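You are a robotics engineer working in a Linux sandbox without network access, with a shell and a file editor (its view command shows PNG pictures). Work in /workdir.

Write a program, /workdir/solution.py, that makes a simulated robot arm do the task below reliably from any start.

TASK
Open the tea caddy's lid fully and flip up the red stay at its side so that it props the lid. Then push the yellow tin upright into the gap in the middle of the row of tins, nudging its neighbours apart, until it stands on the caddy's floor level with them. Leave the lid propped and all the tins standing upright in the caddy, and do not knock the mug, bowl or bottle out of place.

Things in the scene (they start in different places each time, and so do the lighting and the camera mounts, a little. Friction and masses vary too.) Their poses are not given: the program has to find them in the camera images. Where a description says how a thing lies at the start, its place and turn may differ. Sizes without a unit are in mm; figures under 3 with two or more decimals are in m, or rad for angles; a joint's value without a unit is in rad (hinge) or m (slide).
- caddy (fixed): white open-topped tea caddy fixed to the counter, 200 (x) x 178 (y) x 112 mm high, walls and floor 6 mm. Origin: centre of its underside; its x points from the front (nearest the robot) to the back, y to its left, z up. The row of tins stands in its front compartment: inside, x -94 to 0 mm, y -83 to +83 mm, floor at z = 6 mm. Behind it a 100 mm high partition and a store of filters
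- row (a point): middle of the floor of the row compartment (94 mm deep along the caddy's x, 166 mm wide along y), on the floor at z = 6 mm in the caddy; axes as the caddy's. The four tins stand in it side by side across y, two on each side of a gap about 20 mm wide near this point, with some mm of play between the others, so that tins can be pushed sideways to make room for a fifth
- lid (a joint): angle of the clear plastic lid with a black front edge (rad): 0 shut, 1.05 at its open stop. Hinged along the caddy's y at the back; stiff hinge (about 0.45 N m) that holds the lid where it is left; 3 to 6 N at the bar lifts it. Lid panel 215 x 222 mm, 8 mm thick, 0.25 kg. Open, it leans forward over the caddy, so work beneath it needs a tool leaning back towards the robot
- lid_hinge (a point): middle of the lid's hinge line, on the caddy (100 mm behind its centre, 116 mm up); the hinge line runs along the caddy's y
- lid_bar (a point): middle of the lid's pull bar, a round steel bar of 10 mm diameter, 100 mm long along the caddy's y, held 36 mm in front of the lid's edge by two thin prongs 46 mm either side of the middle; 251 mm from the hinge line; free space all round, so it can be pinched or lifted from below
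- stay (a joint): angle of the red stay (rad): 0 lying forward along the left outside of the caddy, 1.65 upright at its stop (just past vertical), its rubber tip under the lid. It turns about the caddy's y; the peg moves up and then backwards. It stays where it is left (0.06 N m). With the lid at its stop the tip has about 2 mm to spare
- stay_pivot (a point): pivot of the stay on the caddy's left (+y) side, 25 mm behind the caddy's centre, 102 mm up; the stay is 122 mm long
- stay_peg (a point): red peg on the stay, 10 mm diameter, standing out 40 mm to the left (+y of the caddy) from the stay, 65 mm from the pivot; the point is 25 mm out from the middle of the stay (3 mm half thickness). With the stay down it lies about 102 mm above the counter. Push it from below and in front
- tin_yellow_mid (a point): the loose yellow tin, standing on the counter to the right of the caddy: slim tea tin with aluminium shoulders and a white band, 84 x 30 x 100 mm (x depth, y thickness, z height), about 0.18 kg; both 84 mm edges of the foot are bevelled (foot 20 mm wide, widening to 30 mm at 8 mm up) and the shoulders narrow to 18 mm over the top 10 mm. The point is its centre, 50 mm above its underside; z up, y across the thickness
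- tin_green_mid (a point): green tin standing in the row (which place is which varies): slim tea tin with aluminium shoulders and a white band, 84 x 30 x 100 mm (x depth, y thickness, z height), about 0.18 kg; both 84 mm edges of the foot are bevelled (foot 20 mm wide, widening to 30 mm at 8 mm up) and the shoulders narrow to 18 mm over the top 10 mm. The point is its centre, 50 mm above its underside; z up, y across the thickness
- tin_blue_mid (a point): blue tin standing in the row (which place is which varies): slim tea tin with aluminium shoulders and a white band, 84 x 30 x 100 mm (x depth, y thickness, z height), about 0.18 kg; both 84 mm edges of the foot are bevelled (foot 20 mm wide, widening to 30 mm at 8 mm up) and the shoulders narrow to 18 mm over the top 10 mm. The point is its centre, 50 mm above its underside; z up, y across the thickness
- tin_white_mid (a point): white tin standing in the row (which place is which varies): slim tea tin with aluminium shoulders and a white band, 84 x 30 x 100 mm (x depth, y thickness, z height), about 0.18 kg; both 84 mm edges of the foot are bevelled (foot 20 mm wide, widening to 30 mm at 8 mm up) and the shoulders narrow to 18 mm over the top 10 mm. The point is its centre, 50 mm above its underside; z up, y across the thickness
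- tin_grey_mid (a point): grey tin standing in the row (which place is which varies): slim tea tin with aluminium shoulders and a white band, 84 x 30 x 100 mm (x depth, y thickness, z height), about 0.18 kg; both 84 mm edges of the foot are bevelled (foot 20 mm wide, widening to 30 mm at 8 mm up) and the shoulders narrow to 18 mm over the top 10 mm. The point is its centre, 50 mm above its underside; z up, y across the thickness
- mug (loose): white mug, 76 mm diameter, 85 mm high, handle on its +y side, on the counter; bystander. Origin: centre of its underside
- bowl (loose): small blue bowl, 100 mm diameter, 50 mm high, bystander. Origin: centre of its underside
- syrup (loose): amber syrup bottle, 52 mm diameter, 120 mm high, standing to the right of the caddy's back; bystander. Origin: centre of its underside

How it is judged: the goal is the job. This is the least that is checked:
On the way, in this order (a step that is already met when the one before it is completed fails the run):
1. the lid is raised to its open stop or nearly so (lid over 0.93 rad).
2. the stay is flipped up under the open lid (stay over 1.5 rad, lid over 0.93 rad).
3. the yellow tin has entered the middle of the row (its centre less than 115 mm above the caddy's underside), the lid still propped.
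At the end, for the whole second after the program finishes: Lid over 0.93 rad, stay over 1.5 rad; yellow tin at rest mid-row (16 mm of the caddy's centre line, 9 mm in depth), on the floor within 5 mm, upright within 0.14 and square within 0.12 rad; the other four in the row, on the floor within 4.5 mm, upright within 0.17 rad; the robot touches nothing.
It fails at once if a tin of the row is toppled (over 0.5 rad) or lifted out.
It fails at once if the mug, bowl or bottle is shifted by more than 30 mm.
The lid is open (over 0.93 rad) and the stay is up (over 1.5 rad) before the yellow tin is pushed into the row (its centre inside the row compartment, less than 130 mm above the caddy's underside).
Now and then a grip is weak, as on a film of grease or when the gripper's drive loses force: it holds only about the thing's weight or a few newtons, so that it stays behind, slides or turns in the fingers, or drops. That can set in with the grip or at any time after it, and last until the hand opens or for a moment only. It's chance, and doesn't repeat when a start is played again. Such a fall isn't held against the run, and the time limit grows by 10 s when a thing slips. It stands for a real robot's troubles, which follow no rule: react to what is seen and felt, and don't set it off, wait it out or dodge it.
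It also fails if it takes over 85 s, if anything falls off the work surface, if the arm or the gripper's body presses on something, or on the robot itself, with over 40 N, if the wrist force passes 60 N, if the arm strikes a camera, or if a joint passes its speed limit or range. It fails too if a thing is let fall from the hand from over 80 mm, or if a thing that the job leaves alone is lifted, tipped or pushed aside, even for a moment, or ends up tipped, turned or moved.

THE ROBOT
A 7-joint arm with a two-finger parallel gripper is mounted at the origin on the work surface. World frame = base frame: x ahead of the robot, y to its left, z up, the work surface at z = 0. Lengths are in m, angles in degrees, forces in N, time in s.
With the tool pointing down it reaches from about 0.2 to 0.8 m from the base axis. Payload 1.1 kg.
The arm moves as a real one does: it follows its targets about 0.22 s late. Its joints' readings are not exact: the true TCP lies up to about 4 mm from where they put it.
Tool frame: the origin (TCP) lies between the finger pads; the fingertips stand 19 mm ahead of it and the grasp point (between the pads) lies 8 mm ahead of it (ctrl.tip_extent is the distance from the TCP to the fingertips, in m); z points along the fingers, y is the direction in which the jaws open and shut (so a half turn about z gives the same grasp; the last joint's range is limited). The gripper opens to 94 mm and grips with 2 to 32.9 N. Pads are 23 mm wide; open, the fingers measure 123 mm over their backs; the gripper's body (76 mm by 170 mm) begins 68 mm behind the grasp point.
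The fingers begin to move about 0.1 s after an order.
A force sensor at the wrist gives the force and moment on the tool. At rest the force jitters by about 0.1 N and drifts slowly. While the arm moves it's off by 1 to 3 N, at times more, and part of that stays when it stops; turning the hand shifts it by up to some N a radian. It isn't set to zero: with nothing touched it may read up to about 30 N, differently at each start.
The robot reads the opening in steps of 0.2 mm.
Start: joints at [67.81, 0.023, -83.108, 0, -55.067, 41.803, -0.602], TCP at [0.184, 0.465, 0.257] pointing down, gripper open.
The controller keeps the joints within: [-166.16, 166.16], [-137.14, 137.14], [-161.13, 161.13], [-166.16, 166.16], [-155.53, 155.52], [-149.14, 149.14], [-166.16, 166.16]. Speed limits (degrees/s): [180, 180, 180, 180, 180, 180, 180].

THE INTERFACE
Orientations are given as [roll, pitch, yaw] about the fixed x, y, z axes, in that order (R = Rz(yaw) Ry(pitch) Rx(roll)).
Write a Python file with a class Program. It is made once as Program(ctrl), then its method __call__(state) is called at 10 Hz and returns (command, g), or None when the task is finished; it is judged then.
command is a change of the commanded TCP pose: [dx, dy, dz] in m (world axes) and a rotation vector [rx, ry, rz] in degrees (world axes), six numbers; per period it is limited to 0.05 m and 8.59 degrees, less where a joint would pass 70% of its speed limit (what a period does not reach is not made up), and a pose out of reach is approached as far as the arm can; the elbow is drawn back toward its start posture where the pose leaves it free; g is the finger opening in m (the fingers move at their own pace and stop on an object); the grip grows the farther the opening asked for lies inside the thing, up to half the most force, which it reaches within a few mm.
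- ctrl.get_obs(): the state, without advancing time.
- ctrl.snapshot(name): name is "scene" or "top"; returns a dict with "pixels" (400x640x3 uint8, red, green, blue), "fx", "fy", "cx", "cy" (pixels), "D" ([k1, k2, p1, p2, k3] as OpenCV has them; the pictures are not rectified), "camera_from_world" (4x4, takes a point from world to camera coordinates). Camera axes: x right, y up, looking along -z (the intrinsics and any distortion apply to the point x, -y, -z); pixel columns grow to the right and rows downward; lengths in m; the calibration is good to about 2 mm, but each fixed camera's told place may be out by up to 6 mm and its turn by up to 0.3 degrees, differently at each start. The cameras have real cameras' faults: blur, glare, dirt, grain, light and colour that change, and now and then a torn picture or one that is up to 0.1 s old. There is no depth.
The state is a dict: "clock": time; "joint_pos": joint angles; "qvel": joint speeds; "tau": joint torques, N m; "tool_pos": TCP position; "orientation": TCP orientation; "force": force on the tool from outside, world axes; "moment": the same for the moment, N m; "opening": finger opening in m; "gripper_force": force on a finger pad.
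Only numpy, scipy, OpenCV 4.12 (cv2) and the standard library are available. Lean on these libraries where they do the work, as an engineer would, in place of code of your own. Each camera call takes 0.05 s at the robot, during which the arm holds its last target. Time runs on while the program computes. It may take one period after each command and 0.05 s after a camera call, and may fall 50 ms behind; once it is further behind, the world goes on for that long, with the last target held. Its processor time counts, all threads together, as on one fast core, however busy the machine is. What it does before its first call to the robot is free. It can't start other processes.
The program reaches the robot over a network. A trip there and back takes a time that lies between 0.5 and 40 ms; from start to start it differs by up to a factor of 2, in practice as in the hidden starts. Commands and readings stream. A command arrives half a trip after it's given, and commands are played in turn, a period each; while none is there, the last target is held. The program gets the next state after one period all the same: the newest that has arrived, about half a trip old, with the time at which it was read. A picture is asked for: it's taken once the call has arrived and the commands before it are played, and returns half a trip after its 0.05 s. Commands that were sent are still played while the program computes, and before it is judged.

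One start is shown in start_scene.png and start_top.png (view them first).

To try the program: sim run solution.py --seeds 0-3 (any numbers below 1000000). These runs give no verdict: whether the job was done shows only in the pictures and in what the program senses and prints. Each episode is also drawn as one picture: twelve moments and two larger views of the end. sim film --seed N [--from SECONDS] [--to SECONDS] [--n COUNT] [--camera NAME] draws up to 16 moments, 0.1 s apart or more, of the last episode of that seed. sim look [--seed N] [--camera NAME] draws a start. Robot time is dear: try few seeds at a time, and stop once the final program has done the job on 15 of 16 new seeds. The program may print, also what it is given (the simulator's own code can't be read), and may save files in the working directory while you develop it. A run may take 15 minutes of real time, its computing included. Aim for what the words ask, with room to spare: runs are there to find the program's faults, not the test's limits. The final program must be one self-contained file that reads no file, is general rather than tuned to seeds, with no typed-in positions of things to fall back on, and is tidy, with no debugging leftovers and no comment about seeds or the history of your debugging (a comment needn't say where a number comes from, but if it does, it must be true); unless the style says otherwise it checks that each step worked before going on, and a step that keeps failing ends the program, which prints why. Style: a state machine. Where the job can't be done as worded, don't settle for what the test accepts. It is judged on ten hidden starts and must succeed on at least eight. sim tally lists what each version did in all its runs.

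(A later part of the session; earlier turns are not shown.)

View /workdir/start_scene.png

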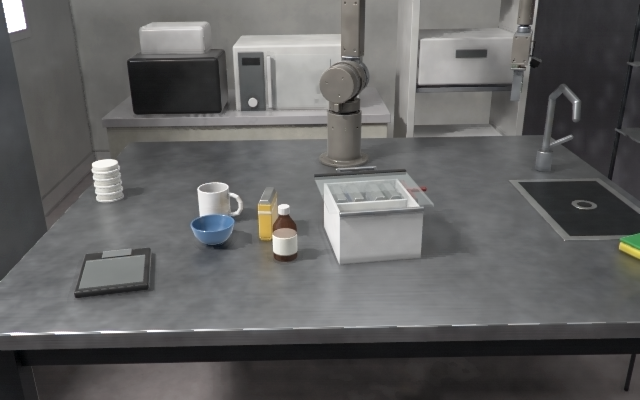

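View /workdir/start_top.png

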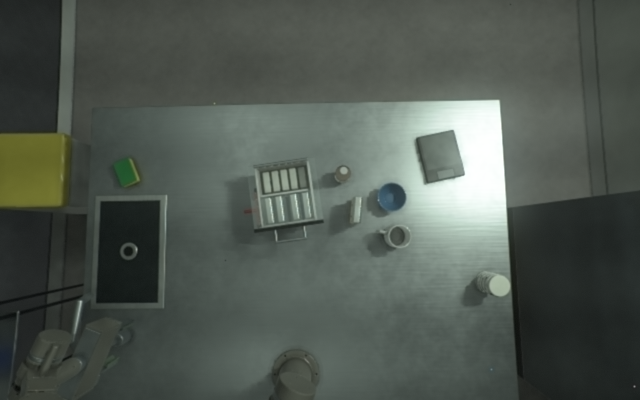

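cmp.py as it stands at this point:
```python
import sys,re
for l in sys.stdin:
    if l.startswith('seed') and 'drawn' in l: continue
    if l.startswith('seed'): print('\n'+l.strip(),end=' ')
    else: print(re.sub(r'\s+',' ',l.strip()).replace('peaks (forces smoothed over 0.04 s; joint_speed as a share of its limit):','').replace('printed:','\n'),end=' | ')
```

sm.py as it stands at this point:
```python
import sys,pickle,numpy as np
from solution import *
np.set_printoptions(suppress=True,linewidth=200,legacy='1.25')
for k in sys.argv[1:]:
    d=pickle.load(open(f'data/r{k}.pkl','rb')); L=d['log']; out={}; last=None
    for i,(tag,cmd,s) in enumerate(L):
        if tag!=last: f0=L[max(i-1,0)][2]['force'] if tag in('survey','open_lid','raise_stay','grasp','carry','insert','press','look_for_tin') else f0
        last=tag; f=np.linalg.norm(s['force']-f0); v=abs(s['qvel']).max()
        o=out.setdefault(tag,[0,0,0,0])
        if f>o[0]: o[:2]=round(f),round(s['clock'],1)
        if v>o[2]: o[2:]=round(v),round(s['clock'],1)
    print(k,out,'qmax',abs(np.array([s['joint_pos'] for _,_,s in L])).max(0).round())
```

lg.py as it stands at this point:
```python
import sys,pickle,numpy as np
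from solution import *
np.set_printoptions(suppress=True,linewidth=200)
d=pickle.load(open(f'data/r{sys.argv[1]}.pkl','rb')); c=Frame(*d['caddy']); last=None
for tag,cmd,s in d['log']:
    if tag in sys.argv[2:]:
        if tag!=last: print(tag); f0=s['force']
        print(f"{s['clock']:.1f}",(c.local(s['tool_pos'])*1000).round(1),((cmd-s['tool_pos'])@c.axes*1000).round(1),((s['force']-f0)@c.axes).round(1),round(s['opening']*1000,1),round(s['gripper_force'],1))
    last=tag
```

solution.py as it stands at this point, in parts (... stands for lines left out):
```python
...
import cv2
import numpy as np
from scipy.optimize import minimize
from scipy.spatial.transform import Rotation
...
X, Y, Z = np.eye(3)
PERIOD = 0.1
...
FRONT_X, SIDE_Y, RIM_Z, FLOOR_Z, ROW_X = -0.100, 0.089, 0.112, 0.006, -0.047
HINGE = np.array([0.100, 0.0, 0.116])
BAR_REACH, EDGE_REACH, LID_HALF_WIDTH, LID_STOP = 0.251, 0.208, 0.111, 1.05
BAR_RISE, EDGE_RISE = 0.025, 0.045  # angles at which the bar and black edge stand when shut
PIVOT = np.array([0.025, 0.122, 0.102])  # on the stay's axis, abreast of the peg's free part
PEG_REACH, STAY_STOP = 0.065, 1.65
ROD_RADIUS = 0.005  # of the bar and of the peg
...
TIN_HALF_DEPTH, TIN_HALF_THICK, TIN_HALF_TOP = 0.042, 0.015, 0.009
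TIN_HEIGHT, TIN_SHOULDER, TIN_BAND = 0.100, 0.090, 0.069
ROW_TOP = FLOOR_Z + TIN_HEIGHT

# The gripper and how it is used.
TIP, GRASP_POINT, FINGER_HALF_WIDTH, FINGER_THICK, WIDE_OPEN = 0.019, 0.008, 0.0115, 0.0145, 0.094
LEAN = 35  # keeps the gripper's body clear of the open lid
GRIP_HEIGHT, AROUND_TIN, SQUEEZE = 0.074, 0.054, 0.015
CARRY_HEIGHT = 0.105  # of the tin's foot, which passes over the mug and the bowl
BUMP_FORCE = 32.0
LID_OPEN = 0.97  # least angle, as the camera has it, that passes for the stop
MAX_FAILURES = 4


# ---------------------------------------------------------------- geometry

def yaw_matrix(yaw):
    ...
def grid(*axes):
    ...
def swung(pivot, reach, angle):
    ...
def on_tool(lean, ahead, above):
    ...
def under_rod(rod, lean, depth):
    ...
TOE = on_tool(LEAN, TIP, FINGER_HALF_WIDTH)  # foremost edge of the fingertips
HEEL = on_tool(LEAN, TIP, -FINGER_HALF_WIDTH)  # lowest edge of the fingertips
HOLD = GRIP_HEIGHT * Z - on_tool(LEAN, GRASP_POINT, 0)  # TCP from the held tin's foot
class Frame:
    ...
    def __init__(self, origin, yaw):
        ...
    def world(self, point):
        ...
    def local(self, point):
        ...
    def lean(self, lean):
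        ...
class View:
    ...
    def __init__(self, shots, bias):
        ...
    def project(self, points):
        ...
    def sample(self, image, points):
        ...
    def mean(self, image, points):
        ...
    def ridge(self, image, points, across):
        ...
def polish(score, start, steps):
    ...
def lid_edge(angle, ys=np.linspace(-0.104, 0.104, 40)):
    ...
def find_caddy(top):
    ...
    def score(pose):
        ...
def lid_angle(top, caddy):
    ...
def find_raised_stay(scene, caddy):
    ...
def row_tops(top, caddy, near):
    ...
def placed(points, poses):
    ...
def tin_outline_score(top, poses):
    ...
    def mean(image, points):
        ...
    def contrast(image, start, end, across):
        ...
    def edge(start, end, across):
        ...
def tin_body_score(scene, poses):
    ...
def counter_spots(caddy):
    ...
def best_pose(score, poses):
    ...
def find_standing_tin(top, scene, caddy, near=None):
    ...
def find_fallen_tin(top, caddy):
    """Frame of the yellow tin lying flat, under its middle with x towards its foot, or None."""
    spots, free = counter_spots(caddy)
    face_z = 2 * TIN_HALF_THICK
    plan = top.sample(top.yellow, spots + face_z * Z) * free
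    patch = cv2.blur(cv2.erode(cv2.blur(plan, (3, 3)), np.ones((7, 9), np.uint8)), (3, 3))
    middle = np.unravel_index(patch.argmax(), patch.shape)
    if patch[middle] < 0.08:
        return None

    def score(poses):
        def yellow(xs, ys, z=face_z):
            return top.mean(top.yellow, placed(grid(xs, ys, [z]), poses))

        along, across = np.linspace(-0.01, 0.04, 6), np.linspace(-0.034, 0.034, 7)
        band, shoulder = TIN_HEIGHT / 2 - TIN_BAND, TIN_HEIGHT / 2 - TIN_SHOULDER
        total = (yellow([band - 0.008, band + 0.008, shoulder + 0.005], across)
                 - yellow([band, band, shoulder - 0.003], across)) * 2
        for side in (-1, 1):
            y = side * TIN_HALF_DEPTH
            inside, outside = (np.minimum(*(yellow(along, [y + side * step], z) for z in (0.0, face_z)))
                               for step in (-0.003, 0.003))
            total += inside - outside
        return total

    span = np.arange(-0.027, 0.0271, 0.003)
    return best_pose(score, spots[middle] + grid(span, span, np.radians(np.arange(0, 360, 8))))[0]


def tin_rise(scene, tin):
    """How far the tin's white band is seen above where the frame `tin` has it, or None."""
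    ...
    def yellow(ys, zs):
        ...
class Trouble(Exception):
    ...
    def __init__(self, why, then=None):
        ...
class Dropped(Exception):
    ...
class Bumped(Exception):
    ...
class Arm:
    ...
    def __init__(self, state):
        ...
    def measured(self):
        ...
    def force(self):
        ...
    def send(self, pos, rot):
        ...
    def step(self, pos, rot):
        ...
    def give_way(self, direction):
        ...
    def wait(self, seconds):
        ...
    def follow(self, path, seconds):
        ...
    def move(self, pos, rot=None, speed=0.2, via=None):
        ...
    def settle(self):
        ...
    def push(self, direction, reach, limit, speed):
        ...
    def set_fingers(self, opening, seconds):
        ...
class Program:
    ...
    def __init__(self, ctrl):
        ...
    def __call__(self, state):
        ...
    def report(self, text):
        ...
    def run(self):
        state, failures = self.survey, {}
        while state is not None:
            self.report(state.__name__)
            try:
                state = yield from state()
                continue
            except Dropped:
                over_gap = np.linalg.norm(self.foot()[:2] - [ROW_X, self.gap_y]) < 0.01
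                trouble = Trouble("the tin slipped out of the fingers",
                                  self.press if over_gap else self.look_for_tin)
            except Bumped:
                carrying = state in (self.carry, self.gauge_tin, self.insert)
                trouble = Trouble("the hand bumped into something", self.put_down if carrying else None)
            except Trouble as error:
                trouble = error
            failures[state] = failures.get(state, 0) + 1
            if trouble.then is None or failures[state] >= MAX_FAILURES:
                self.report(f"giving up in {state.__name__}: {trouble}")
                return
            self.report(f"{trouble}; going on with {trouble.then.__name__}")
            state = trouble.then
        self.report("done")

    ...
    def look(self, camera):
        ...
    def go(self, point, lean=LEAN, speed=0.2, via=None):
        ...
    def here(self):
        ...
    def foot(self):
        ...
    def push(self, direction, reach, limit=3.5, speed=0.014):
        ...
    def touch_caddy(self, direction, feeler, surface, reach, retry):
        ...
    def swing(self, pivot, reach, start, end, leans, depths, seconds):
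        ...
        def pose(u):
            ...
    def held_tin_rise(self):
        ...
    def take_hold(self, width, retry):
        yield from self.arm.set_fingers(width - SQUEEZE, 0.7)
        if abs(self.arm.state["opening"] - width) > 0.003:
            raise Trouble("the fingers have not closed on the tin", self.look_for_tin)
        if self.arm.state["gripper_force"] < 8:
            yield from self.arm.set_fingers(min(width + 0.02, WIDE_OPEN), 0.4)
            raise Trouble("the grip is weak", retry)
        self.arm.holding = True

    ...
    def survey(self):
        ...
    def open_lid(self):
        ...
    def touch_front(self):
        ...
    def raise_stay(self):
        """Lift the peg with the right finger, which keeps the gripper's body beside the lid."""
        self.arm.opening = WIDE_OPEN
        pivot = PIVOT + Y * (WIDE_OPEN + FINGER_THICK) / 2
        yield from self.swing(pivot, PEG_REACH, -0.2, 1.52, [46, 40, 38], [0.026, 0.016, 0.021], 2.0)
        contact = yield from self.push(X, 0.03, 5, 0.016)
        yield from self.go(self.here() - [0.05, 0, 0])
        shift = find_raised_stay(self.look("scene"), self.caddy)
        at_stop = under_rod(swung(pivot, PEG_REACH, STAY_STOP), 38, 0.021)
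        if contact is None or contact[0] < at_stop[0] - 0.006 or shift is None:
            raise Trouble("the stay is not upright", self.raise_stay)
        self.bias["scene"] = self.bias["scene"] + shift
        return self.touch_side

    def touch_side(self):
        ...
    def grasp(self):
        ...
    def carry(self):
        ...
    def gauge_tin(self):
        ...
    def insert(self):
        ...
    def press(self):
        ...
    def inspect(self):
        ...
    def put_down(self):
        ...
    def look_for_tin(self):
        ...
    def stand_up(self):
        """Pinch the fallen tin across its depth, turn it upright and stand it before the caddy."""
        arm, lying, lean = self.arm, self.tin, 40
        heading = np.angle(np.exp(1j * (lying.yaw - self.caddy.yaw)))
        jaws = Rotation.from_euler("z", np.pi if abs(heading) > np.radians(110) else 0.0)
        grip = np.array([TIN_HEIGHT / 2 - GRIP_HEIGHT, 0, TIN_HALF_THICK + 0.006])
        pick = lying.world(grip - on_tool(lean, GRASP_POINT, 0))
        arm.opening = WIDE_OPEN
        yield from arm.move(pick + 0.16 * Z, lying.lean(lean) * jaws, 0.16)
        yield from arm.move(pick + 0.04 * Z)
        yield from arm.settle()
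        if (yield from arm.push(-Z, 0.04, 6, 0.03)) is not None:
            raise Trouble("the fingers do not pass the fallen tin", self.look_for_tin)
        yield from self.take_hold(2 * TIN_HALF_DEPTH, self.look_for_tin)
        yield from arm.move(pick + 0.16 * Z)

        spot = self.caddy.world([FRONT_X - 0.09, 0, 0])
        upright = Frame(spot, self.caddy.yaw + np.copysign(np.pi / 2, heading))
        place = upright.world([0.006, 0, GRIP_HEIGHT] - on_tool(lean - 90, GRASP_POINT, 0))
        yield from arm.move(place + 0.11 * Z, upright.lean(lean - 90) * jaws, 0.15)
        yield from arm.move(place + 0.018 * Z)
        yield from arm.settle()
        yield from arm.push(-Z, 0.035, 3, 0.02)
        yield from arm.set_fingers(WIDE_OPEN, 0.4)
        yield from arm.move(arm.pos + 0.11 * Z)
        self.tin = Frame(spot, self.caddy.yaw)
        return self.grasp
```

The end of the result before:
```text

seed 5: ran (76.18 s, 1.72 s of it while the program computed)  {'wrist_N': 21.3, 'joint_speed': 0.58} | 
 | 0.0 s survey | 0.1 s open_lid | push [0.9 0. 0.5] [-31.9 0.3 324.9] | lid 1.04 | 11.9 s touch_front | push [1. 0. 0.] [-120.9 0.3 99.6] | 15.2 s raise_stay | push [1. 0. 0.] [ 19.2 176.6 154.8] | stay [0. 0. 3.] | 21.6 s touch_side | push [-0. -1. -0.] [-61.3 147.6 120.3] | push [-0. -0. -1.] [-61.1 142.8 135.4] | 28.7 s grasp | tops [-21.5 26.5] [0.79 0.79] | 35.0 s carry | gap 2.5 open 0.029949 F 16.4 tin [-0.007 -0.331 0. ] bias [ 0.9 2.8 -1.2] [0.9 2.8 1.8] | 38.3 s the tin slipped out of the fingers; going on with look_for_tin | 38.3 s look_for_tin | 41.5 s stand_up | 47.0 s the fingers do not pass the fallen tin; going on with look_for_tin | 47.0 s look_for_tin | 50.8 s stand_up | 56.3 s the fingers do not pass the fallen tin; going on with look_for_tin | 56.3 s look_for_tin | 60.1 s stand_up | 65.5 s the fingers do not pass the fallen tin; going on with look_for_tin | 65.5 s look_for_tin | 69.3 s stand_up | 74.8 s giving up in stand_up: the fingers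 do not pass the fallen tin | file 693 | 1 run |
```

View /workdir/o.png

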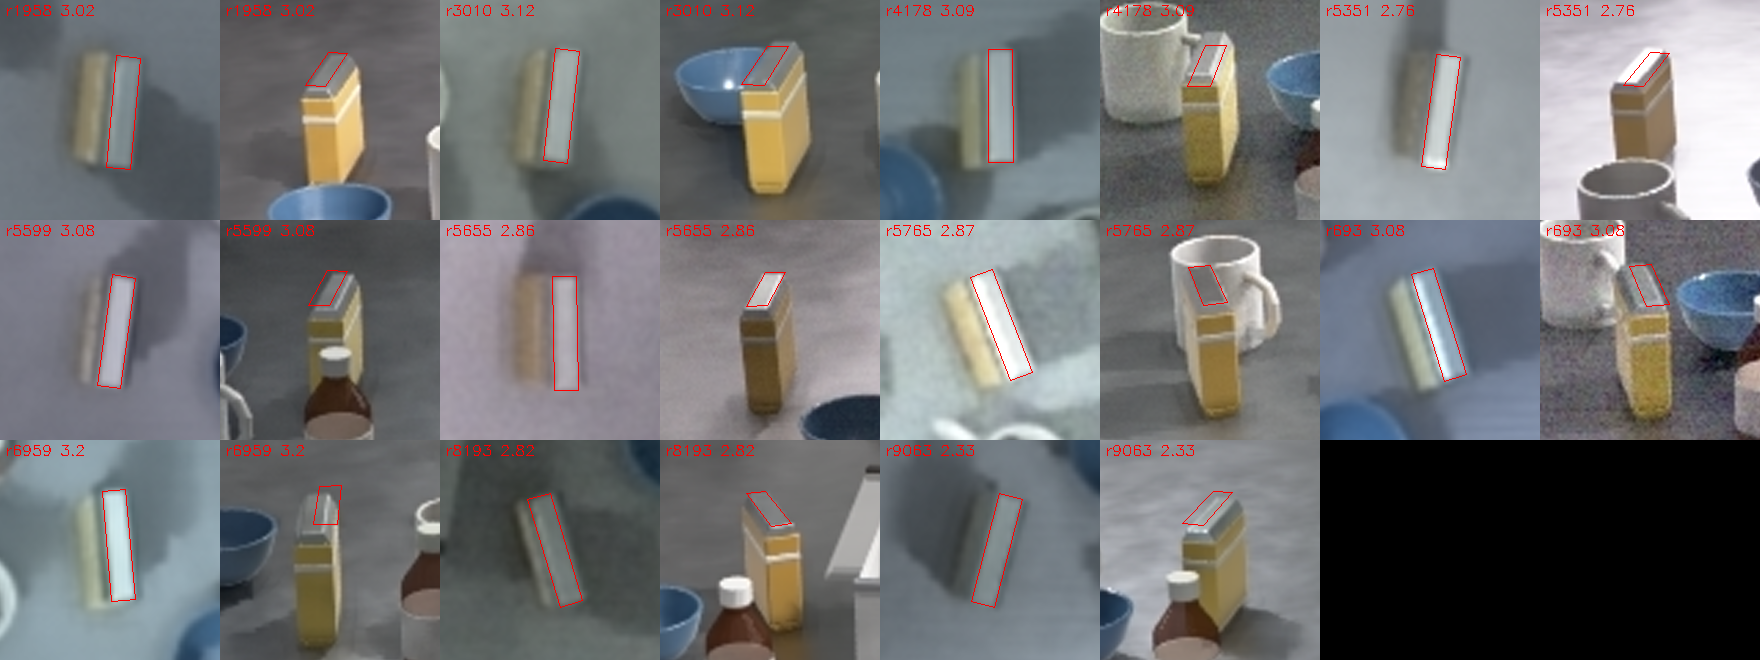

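```bash
cd /workdir; cat > fl.py <<'E'
import sys,pickle
from solution import *
d=pickle.load(open(f'data/r{sys.argv[1]}.pkl','rb')); c=Frame(*d['caddy']); o=[]
for tag,n,st,sh,b in d['pics']:
    if tag=='look_for_tin' and n=='top':
        v=View(sh,b); t=find_fallen_tin(v,c)
        if t is None: continue
        print(c.local(t.origin),np.degrees(t.yaw-c.yaw)); ctr=v.project(t.origin); S=6
        im=cv2.warpAffine(sh[0]['pixels'],np.array([[S,0,220-S*ctr[0]],[0,S,220-S*ctr[1]]]),(440,440),flags=cv2.INTER_CUBIC)
        Q=t.world([[-.05,-.042,.03],[.05,-.042,.03],[.07,0,.03],[.05,.042,.03],[-.05,.042,.03]])
        cv2.polylines(im,[((v.project(Q)-ctr)*S+220).round().astype(int)],True,(255,0,0)); o.append(im)
cv2.imwrite('o.png',np.hstack(o)[:,:,::-1])
E
python3 fl.py 693; python3 lg.py 693 stand_up | sed -n '30,56p'; sim film --seed 5 --from 37 --to 47.5 --n 12
```

View /workdir/o.png

```text
[-0.20853079 -0.158874   -0.00123921] 243.24277178865958
[-0.20832446 -0.15931738 -0.00123921] 242.39306961082667
[-0.20954716 -0.15863006 -0.00123921] 244.57049576315956
[-0.20892608 -0.15913706 -0.00123921] 243.52025377827167
44.8 [-193.5 -132.1  163. ] [ -1.9  -0.7 -66. ] [ 2.6  2.8 -2.2] 94.1 0.0
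44.9 [-193.5 -133.7  145.6] [ -1.9   0.9 -64.6] [ 1.7  3.1 -1.2] 94.1 0.0
45.0 [-194.1 -133.6  126.3] [ -1.3   0.7 -56.3] [ 1.9  3.5 -2.8] 94.1 0.0
45.1 [-194.6 -133.2  107.4] [ -0.8   0.3 -41.5] [ 1.7  3.2 -2.5] 94.1 0.0
45.2 [-195. -133.   91.] [ -0.4   0.1 -25.1] [ 0.4  3.3 -2.1] 94.1 0.0
45.3 [-195.4 -132.9   78.8] [ -0.    0.  -12.9] [ 2.4  3.3 -2.5] 94.1 0.0
45.4 [-195.5 -132.8   71.8] [ 0.1 -0.  -5.9] [ 2.4  3.1 -2.5] 94.1 0.0
45.5 [-195.2 -132.7   69. ] [-0.2 -0.2 -3.1] [ 1.6  3.4 -2.3] 94.1 0.0
45.6 [-195.  -132.5   68. ] [-0.4 -0.3 -2.1] [ 1.8  3.5 -2.3] 94.1 0.0
45.7 [-195.  -132.5   67.5] [-0.4 -0.4 -4.6] [ 1.9  3.4 -2. ] 94.1 0.0
45.8 [-195.  -132.4   67.2] [-0.4 -0.4 -7.3] [ 1.7  3.2 -2.2] 94.1 0.0
45.9 [-195.1 -132.5   66.5] [-0.3 -0.4 -9.6] [ 1.8  3.3 -1.9] 94.1 0.0
46.0 [-195.  -132.3   64.5] [ -0.4  -0.5 -10.6] [ 2.1  3.8 -2.3] 94.1 0.0
46.1 [-195.2 -132.3   61.8] [ -0.2  -0.5 -10.9] [ 1.6  4.  -2.1] 94.1 0.0
46.2 [-195.3 -132.3   58.9] [ -0.2  -0.6 -11. ] [ 2.1  3.6 -1.8] 94.1 0.0
46.3 [-195.3 -132.2   56. ] [ -0.1  -0.7 -11.1] [ 2.   3.2 -2.1] 94.1 0.0
46.4 [-195.3 -132.4   53. ] [ -0.1  -0.5 -11.1] [ 1.8  3.7 -2. ] 94.1 0.0
46.5 [-195.3 -132.7   50.1] [ -0.1  -0.1 -11.2] [ 1.7  3.7 -2.1] 94.1 0.0
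46.6 [-195.4 -132.9   47.3] [  0.    0.  -11.4] [1.3 1.8 0.3] 94.1 0.0
46.7 [-196.2 -133.6   45.6] [0. 0. 4.] [-1.  -1.2  6.9] 94.1 0.0
46.8 [-196.9 -134.3   44.1] [0.7 0.7 5.5] [-2.2 -3.9 11.9] 94.1 0.0
46.9 [-197.2 -134.7   43.5] [1.  1.2 6.1] [-1.  -3.9  7.6] 94.1 0.0
stand_up
50.8 [-190.   217.6  201.8] [-0.   0.4 -1.8] [0. 0. 0.] 94.1 0.0
51.4 [-189.9  220.3  200.8] [-0.2 -7.9 -1.1] [-0.2 -0.1 -0.2] 94.1 0.0
51.5 [-189.8  220.4  201. ] [ -0.4 -16.9  -1.6] [-0.4  0.1 -0.3] 94.1 0.0
51.6 [-190.1  221.   201.2] [ -0.3 -29.4  -2.4] [-0.1  0.5  0.8] 94.1 0.0
picture: /workdir/pics/part_0_5.png
```

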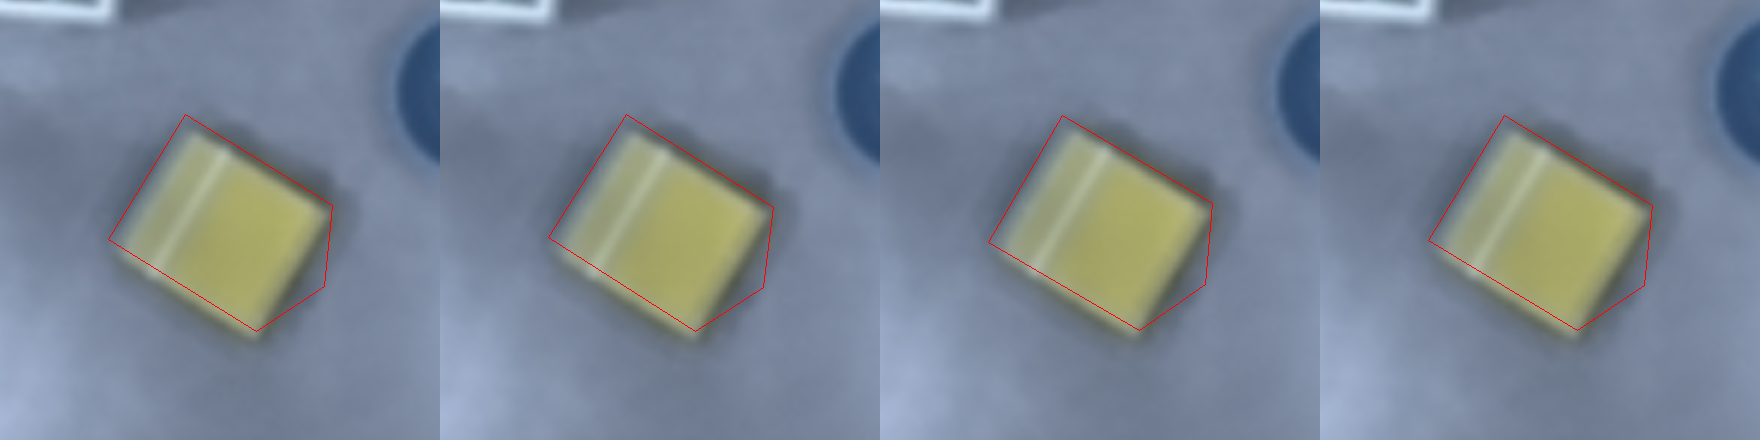

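```bash
cd /workdir; python3 - <<'E'
s=open('solution.py').read()
def rep(a,b):
    global s
    assert a in s,a
    s=s.replace(a,b)
def cut(a,b,new=''):
    global s
    i=s.index(a); j=s.index(b,i) if b else len(s); s=s[:i]+new+s[j:]
cut("    def score(poses):\n        def yellow(xs","    span = np.arange(-0.027",'''    def score(poses):
        def mean(image, xs, ys):
            return top.mean(image, placed(grid(xs, ys, [face_z]), poses))

        along, across = np.linspace(-0.01, 0.04, 6), np.linspace(-0.034, 0.034, 7)
        band, shoulder = TIN_HEIGHT / 2 - TIN_BAND, TIN_HEIGHT / 2 - TIN_SHOULDER
        total = 2 * (mean(top.yellow, [band - 0.008, band + 0.008, shoulder + 0.005], across)
                     - mean(top.yellow, [band, band, shoulder - 0.003], across))
        for side in (-1, 1):
            inside, outside = [side * (TIN_HALF_DEPTH - 0.004)], [side * (TIN_HALF_DEPTH + 0.004)]
            total += mean(top.yellow, along, inside) - mean(top.yellow, along, outside)
            total += np.abs(mean(top.grey, along, inside) - mean(top.grey, along, outside))
        return total

''')
rep('''        yield from arm.move(pick + 0.04 * Z)
        yield from arm.settle()
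        if (yield from arm.push(-Z, 0.04, 6, 0.03)) is not None:
            raise''','''        for aside in (0.0, 0.005, -0.005):
            yield from arm.move(pick + lying.axes @ [0, aside, 0.035])
            yield from arm.settle()
            if (yield from arm.push(-Z, 0.035, 6, 0.03)) is None:
                break
        else:
            raise''')
open('solution.py','w').write(s)
E
python3 fl.py 693
(cat solution.py devtail.py; echo "TAG,DELAY,LEN,OPEN='carry',2.6,0.4,0.034"; cat inject.py) > dev.py; sim run dev.py --seeds 5 | python3 cmp.py; ls -t pics | head -1
```

```text
[-0.21304863 -0.15782427 -0.00123921] 243.58289735955563
[-0.21306263 -0.15776442 -0.00123921] 243.57992005532287
[-0.21169435 -0.1555079  -0.00123921] 243.79146329501657
[-0.21308988 -0.15761294 -0.00123921] 243.62058131901117

seed 5: ran (89.37 s, 1.15 s of it while the program computed)  {'wrist_N': 21.22, 'joint_speed': 0.46} | 
 | 0.0 s survey | 0.1 s open_lid | push [0.9 0. 0.5] [-31.9 0.2 324.9] | lid 1.04 | 11.8 s touch_front | push [1. 0. 0.] [-120.9 0.3 99.6] | 15.1 s raise_stay | push [1. 0. 0.] [ 19.2 176.6 154.8] | stay [ 0. -1. 3.] | 21.5 s touch_side | push [-0. -1. -0.] [-61.3 147.6 120.3] | push [-0. -0. -1.] [-61.1 142.8 135.4] | 28.6 s grasp | tops [-21.5 26.5] [0.79 0.79] | 34.9 s carry | gap 2.5 open 0.029949 F 16.4 tin [-0.007 -0.331 0. ] bias [ 0.9 2.8 -1.2] [0.9 1.8 1.8] | 38.2 s the tin slipped out of the fingers; going on with look_for_tin | 38.2 s look_for_tin | 41.4 s stand_up | 48.3 s the tin slipped out of the fingers; going on with look_for_tin | 48.3 s look_for_tin | 51.8 s stand_up | 65.0 s grasp | tops [-21.5 26.5] [0.79 0.79] | 69.7 s carry | gap 2.5 open 0.029949 F 16.4 tin [-0.19 -0. 0. ] bias [ 0.9 2.8 -1.2] [0.9 1.8 1.8] | 71.1 s gauge_tin | push [1. 0. 0.] [-146. -0. 120.6] | tin_rise -1 | 75.1 s insert | push [-0. -0. -1.] None | tin_rise -1 | 81.1 s press | file 693 | push [-0. -0. -1.] [-46.6 3.3 127.9] | 85.8 s inspect | tops [-62. -32.5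 -2.5 30.5 60.5] [0.58 0.67 0.74 0.73 0.82] | lid 1.04 | stay [0. 0. 0.] | 87.5 s done | file 693 | 1 run | film_22_5.png
```

```bash
cd /workdir; python3 lg.py 693 stand_up | sed -n '48,70p'; python3 sm.py 693; python3 fl.py 693; sim film --seed 5 --from 46 --to 66 --n 16
```

```text
46.5 [-194.2 -101.    35.7] [ 0.3 -0.7 -9.8] [2.7 0.2 0.2] 94.1 0.0
46.6 [-194.2 -100.8   32.6] [ 0.4 -0.9 -6.8] [ 3.   0.1 -0.1] 94.1 0.0
46.7 [-194.3 -100.7   29.8] [ 0.5 -1.  -3.9] [ 2.7  0.3 -0.2] 94.1 0.0
46.8 [-194.  -101.1   28. ] [ 0.2 -0.6 -2.1] [ 3.   0.2 -0.1] 94.1 0.0
46.9 [-193.9 -101.2   27.2] [ 0.1 -0.6 -1.3] [ 3.   0.1 -0.1] 94.1 0.0
47.0 [-193.8 -101.2   26.9] [-0.  -0.5 -1. ] [ 3. -0.  0.] 94.1 0.0
47.1 [-193.7 -101.2   26.8] [-0.1 -0.5 -0.9] [ 2.9  0.2 -0.1] 94.1 0.0
47.2 [-193.6 -101.2   26.7] [-0.2 -0.5 -0.8] [ 3.   0.1 -0. ] 87.0 0.0
47.3 [-193.6 -101.2   26.7] [-0.2 -0.5 -0.8] [2.6 0.4 1. ] 84.0 16.4
47.4 [-193.5 -101.2   26.6] [-0.3 -0.5 -0.7] [3.3 0.3 0.8] 84.0 16.5
47.5 [-193.5 -101.2   26.5] [-0.3 -0.6 -0.6] [2.5 0.5 1.1] 84.0 9.9
47.6 [-193.5 -101.1   26.4] [-0.3 -0.6 -0.5] [2.3 0.4 1. ] 84.0 9.9
47.7 [-193.5 -101.1   26.4] [-0.3 -0.6  4. ] [2.3 0.4 1. ] 84.0 9.9
47.8 [-193.5 -101.1   26.3] [-0.3 -0.6 16.2] [2.1 0.3 1.1] 84.0 9.9
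47.9 [-193.6 -101.2   26.3] [-0.2 -0.5 34.1] [ 3.5  0.7 -0.2] 84.0 9.9
48.0 [-195.  -102.2   27.5] [ 1.1  0.5 54.8] [ 3.6 -0.  -1.7] 84.0 9.9
48.1 [-197.  -104.    35.9] [ 3.2  2.3 70. ] [ 2.8  0.1 -2.3] 84.0 9.9
48.2 [-196.3 -104.7   52.5] [ 2.5  2.9 77.1] [ 4.5 -0.3  0.1] 79.4 0.0
stand_up
51.8 [-189.9  218.8  201.2] [-0.1 -0.9 -1.3] [0. 0. 0.] 80.4 0.0
52.5 [-189.8  220.3  200.8] [-0.4 -8.5 -1.2] [0.4 0.  0.1] 80.4 0.0
52.5 [-189.9  220.4  200.8] [ -0.6 -18.2  -1.6] [ 0.4 -0.2  0.2] 87.2 0.0
52.6 [-190.2  220.4  200.8] [ -0.6 -31.   -2.1] [ 0.6 -0.1 -0.2] 93.1 0.0
693 {'survey': [0, 0, 0, 0.0], 'open_lid': [22, 9.8, 79, 3.2], 'touch_front': [11, 14.4, 25, 15.0], 'raise_stay': [11, 20.7, 61, 15.7], 'touch_side': [10, 27.5, 33, 28.5], 'grasp': [8, 69.6, 74, 30.1], 'carry': [6, 35.3, 50, 38.1], 'look_for_tin': [6, 51.1, 83, 40.2], 'stand_up': [10, 63.5, 71, 60.4], 'gauge_tin': [9, 73.6, 15, 71.2], 'insert': [2, 81.0, 29, 76.1], 'press': [20, 85.7, 11, 81.6], 'inspect': [13, 85.8, 42, 86.8], 'done': [0, 87.5, 1, 87.5]} qmax [ 68.  45. 147.  58.  59.  44. 133.]
[-0.1962834  -0.13075164 -0.00123117] 265.11948937049215
[-0.20109316 -0.13031938 -0.00123117] 266.0039759915261
picture: /workdir/pics/part_1_5.png
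```

View /workdir/pics/part_1_5.png

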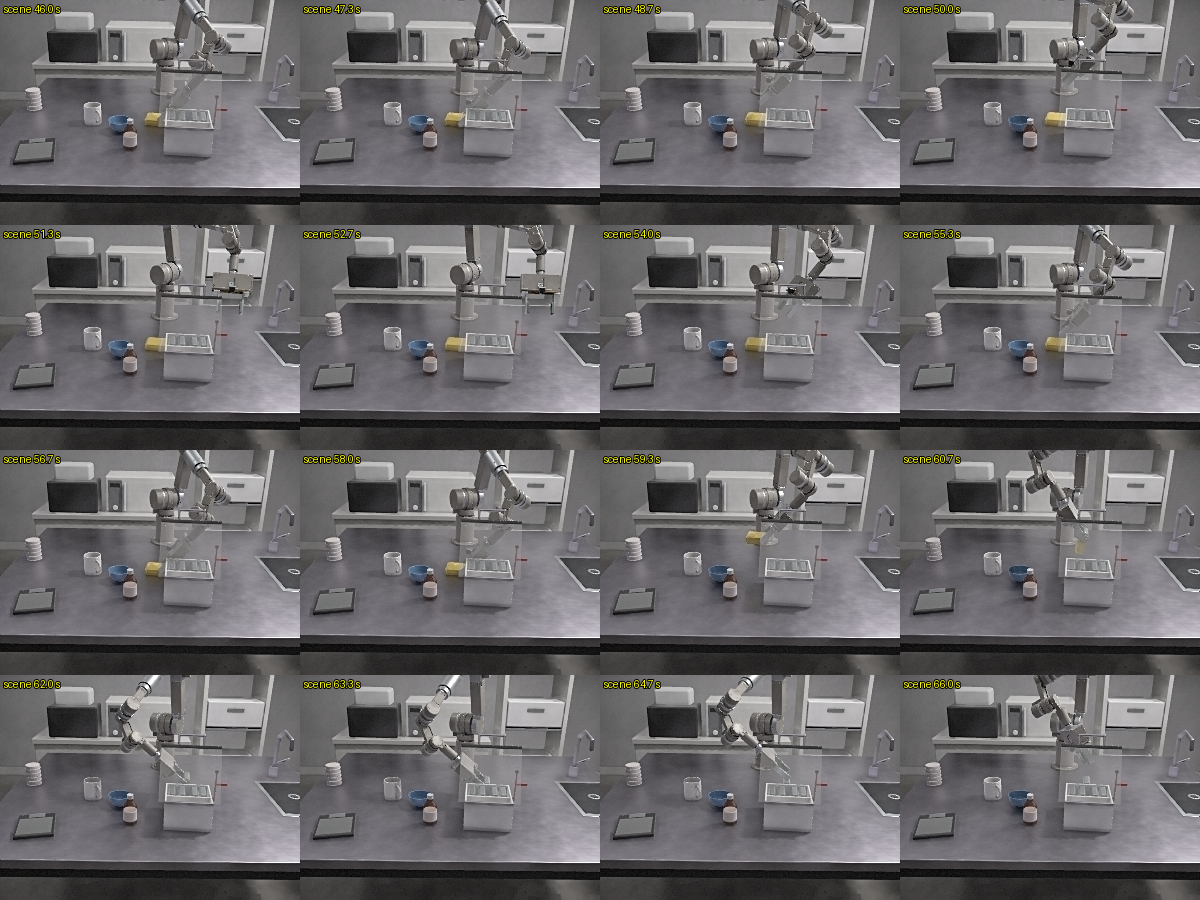

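```bash
cd /workdir; python3 - <<'E'
s=open('solution.py').read()
def rep(a,b):
    global s
    assert a in s,a
    s=s.replace(a,b)
rep('["gripper_force"] < 8:','["gripper_force"] < FIRM_GRIP:')
rep("BUMP_FORCE = 32.0","FIRM_GRIP, BUMP_FORCE = 13.0, 32.0")
rep('''        arm.opening = WIDE_OPEN
        yield from arm.move(pick + 0.16 * Z, lying''','''        body = [pick + lying.axes @ (on_tool(lean, -back, 0) + side * Y)
                for back in (0.04, 0.15) for side in (-0.085, 0.0, 0.085)]
        if (np.abs(self.caddy.local(body)[:, :2]) < [-FRONT_X, SIDE_Y]).all(1).any():
            raise Trouble("the fallen tin lies too near the caddy for the hand to reach it")
        arm.opening = WIDE_OPEN
        yield from arm.move(pick + 0.16 * Z, lying''')
rep('''        yield from self.take_hold(2 * TIN_HALF_DEPTH, self.look_for_tin)''','''        yield from self.take_hold(2 * TIN_HALF_DEPTH, self.stand_up)''')
open('solution.py','w').write(s)
E
mk(){ (cat solution.py devtail.py; echo "TAG,DELAY,LEN,OPEN=$2"; cat inject.py) > $1; }
mk d1.py "'carry',0.0,0.9,0.034"; mk d2.py "'gauge_tin',1.2,0.4,0.034"; mk d3.py "'insert',1.2,0.4,0.034"
(cat solution.py devtail.py; cat <<'E'
_Q=Program
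class Program(_Q):
    once=False
    def insert(self):
        if not self.once:
            self.once=True; self.hold=self.hold-0.011*X
        return (yield from super().insert())
E
) > d4.py
sim run d1.py --seeds 11 | python3 cmp.py; sim run d2.py --seeds 12 | python3 cmp.py; sim run d3.py --seeds 13 | python3 cmp.py; sim run d4.py --seeds 14 | python3 cmp.py
```

```text

seed 11: ran (6.47 s, 2.59 s of it while the program computed)  {'wrist_N': 0.02, 'joint_speed': 0.0} | 
 | 0.0 s survey | 0.1 s the yellow tin is not seen; going on with survey | 0.1 s survey | 1.4 s the yellow tin is not seen; going on with survey | 1.4 s survey | 2.8 s the yellow tin is not seen; going on with survey | 2.8 s survey | 4.0 s giving up in survey: the yellow tin is not seen | file 3643 | 1 run | 
seed 12: ran (45.66 s, 0.71 s of it while the program computed)  {'wrist_N': 33.37, 'joint_speed': 0.6} | 
 | 0.0 s survey | 0.1 s open_lid | push [0.9 0. 0.5] [-32.3 0.3 324.7] | lid 1.04 | 11.3 s touch_front | push [1. 0. 0.] [-121.2 0.3 99.5] | 14.6 s raise_stay | push [1. 0. 0.] [ 20.2 176.2 153.6] | stay [ 0. 1. -8.] | 21.1 s touch_side | push [-0. -1. -0.] [-61.4 145.6 120.2] | push [-0. -0. -1.] [-61.3 142.9 135.5] | 28.2 s grasp | tops [-25.5 22.5] [0.94 0.94] | 35.0 s the fingers have not closed on the tin; going on with look_for_tin | 35.0 s look_for_tin | 40.9 s stand_up | 44.3 s giving up in stand_up: the hand bumped into something | file 8975 | 1 run | 
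seed 13: ran (53.6 s, 0.62 s of it while the program computed)  {'wrist_N': 21.43, 'joint_speed': 0.52} | 
 | 0.0 s survey | 0.1 s open_lid | push [0.9 0. 0.5] [-34.7 0.2 323.3] | lid 1.04 | 11.4 s touch_front | push [1. 0. 0.] [-124.4 0.2 99.3] | 14.5 s raise_stay | push [1. 0. 0.] [ 19.3 176.6 155.2] | stay [ 0. -1. 0.] | 20.9 s touch_side | push [-0. -1. -0.] [-61.4 144. 120.3] | push [-0. -0. -1.] [-61.2 142.8 135.4] | 28.3 s grasp | tops [-22.5 25. ] [0.93 1.01] | 35.1 s carry | gap 1.3 open 0.03015 F 16.3 tin [-0.078 -0.441 0. ] bias [ 4.7 6.1 -1.2] [ 4.7 5.1 -1.2] | 39.8 s gauge_tin | push [1. 0. 0.] [-148.6 -0.2 120.7] | tin_rise 2 | 43.6 s insert | 45.5 s the tin slipped out of the fingers; going on with press | 45.5 s press | push [-0. -0. -1.] [-47.2 2. 127.8] | 50.0 s inspect | tops [-59. -27. 2.5 32.5 63. ] [0.88 0.89 0.96 1.04 1.15] | lid 1.04 | stay [0. 0. 0.] | 51.7 s done | file 8353 | 1 run | 
seed 14: stopped at 85.00 s: out of time (85.0 s, 0.44 s of it while the program computed)  {'wrist_N': 16.39, 'joint_speed': 0.52} | 
 | 0.0 s survey | 0.1 s open_lid | push [0.9 0. 0.5] [-30.8 0.4 325.5] | lid 1.04 | 11.8 s touch_front | push [1. 0. 0.] [-119. 0.5 98.9] | 15.3 s raise_stay | push [1. 0. 0.] [ 19.5 176.5 155. ] | stay [ 0. -2. 1.] | 21.7 s touch_side | push [-0. -1. -0.] [-61.2 143.6 120.1] | push [-0. -0. -1.] [-61. 143. 135.2] | 28.9 s grasp | tops [-24.5 25.5] [0.8 0.8] | 35.3 s carry | gap 0.5 open 0.029949 F 16.4 tin [-0.088 -0.393 0. ] bias [-2.3 6.6 -1. ] [-2.3 4.6 -0. ] | 39.6 s gauge_tin | push [1. 0. 0.] [-143.9 0.7 120. ] | tin_rise 0 | 43.8 s insert | push [-0. -0. -1.] [-51. -0.3 181.4] | tin_rise -2 | 47.4 s the tin does not enter the gap; going on with put_down | 47.4 s put_down | push [-0. -0. -1.] [-175.4 0.1 84.3] | 53.1 s grasp | tops [-24.5 25.5] [0.84 0.81] | 56.6 s carry | gap 0.5 open 0.029949 F 16.3 tin [-0.164 0. 0. ] bias [-2.3 6.6 -1. ] [-2.3 4.6 -0. ] | 58.2 s gauge_tin | push [1. 0. 0.] None | 61.7 s the tin has shifted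 in the fingers; going on with put_down | 61.7 s put_down | push [-0. -0. -1.] [-175.9 0.2 81.8] | 67.7 s grasp | tops [-24.5 25.5] [0.84 0.81] | 71.3 s carry | gap 0.5 open 0.029949 F 16.4 tin [-0.186 0. 0. ] bias [-2.3 6.6 -1. ] [-2.3 4.6 -0. ] | 72.7 s gauge_tin | push [1. 0. 0.] [-142.4 0.7 120.1] | tin_rise -1 | 77.0 s insert | push [-0. -0. -1.] None | tin_rise -1 | 83.0 s press | file 34 | 1 run |
```

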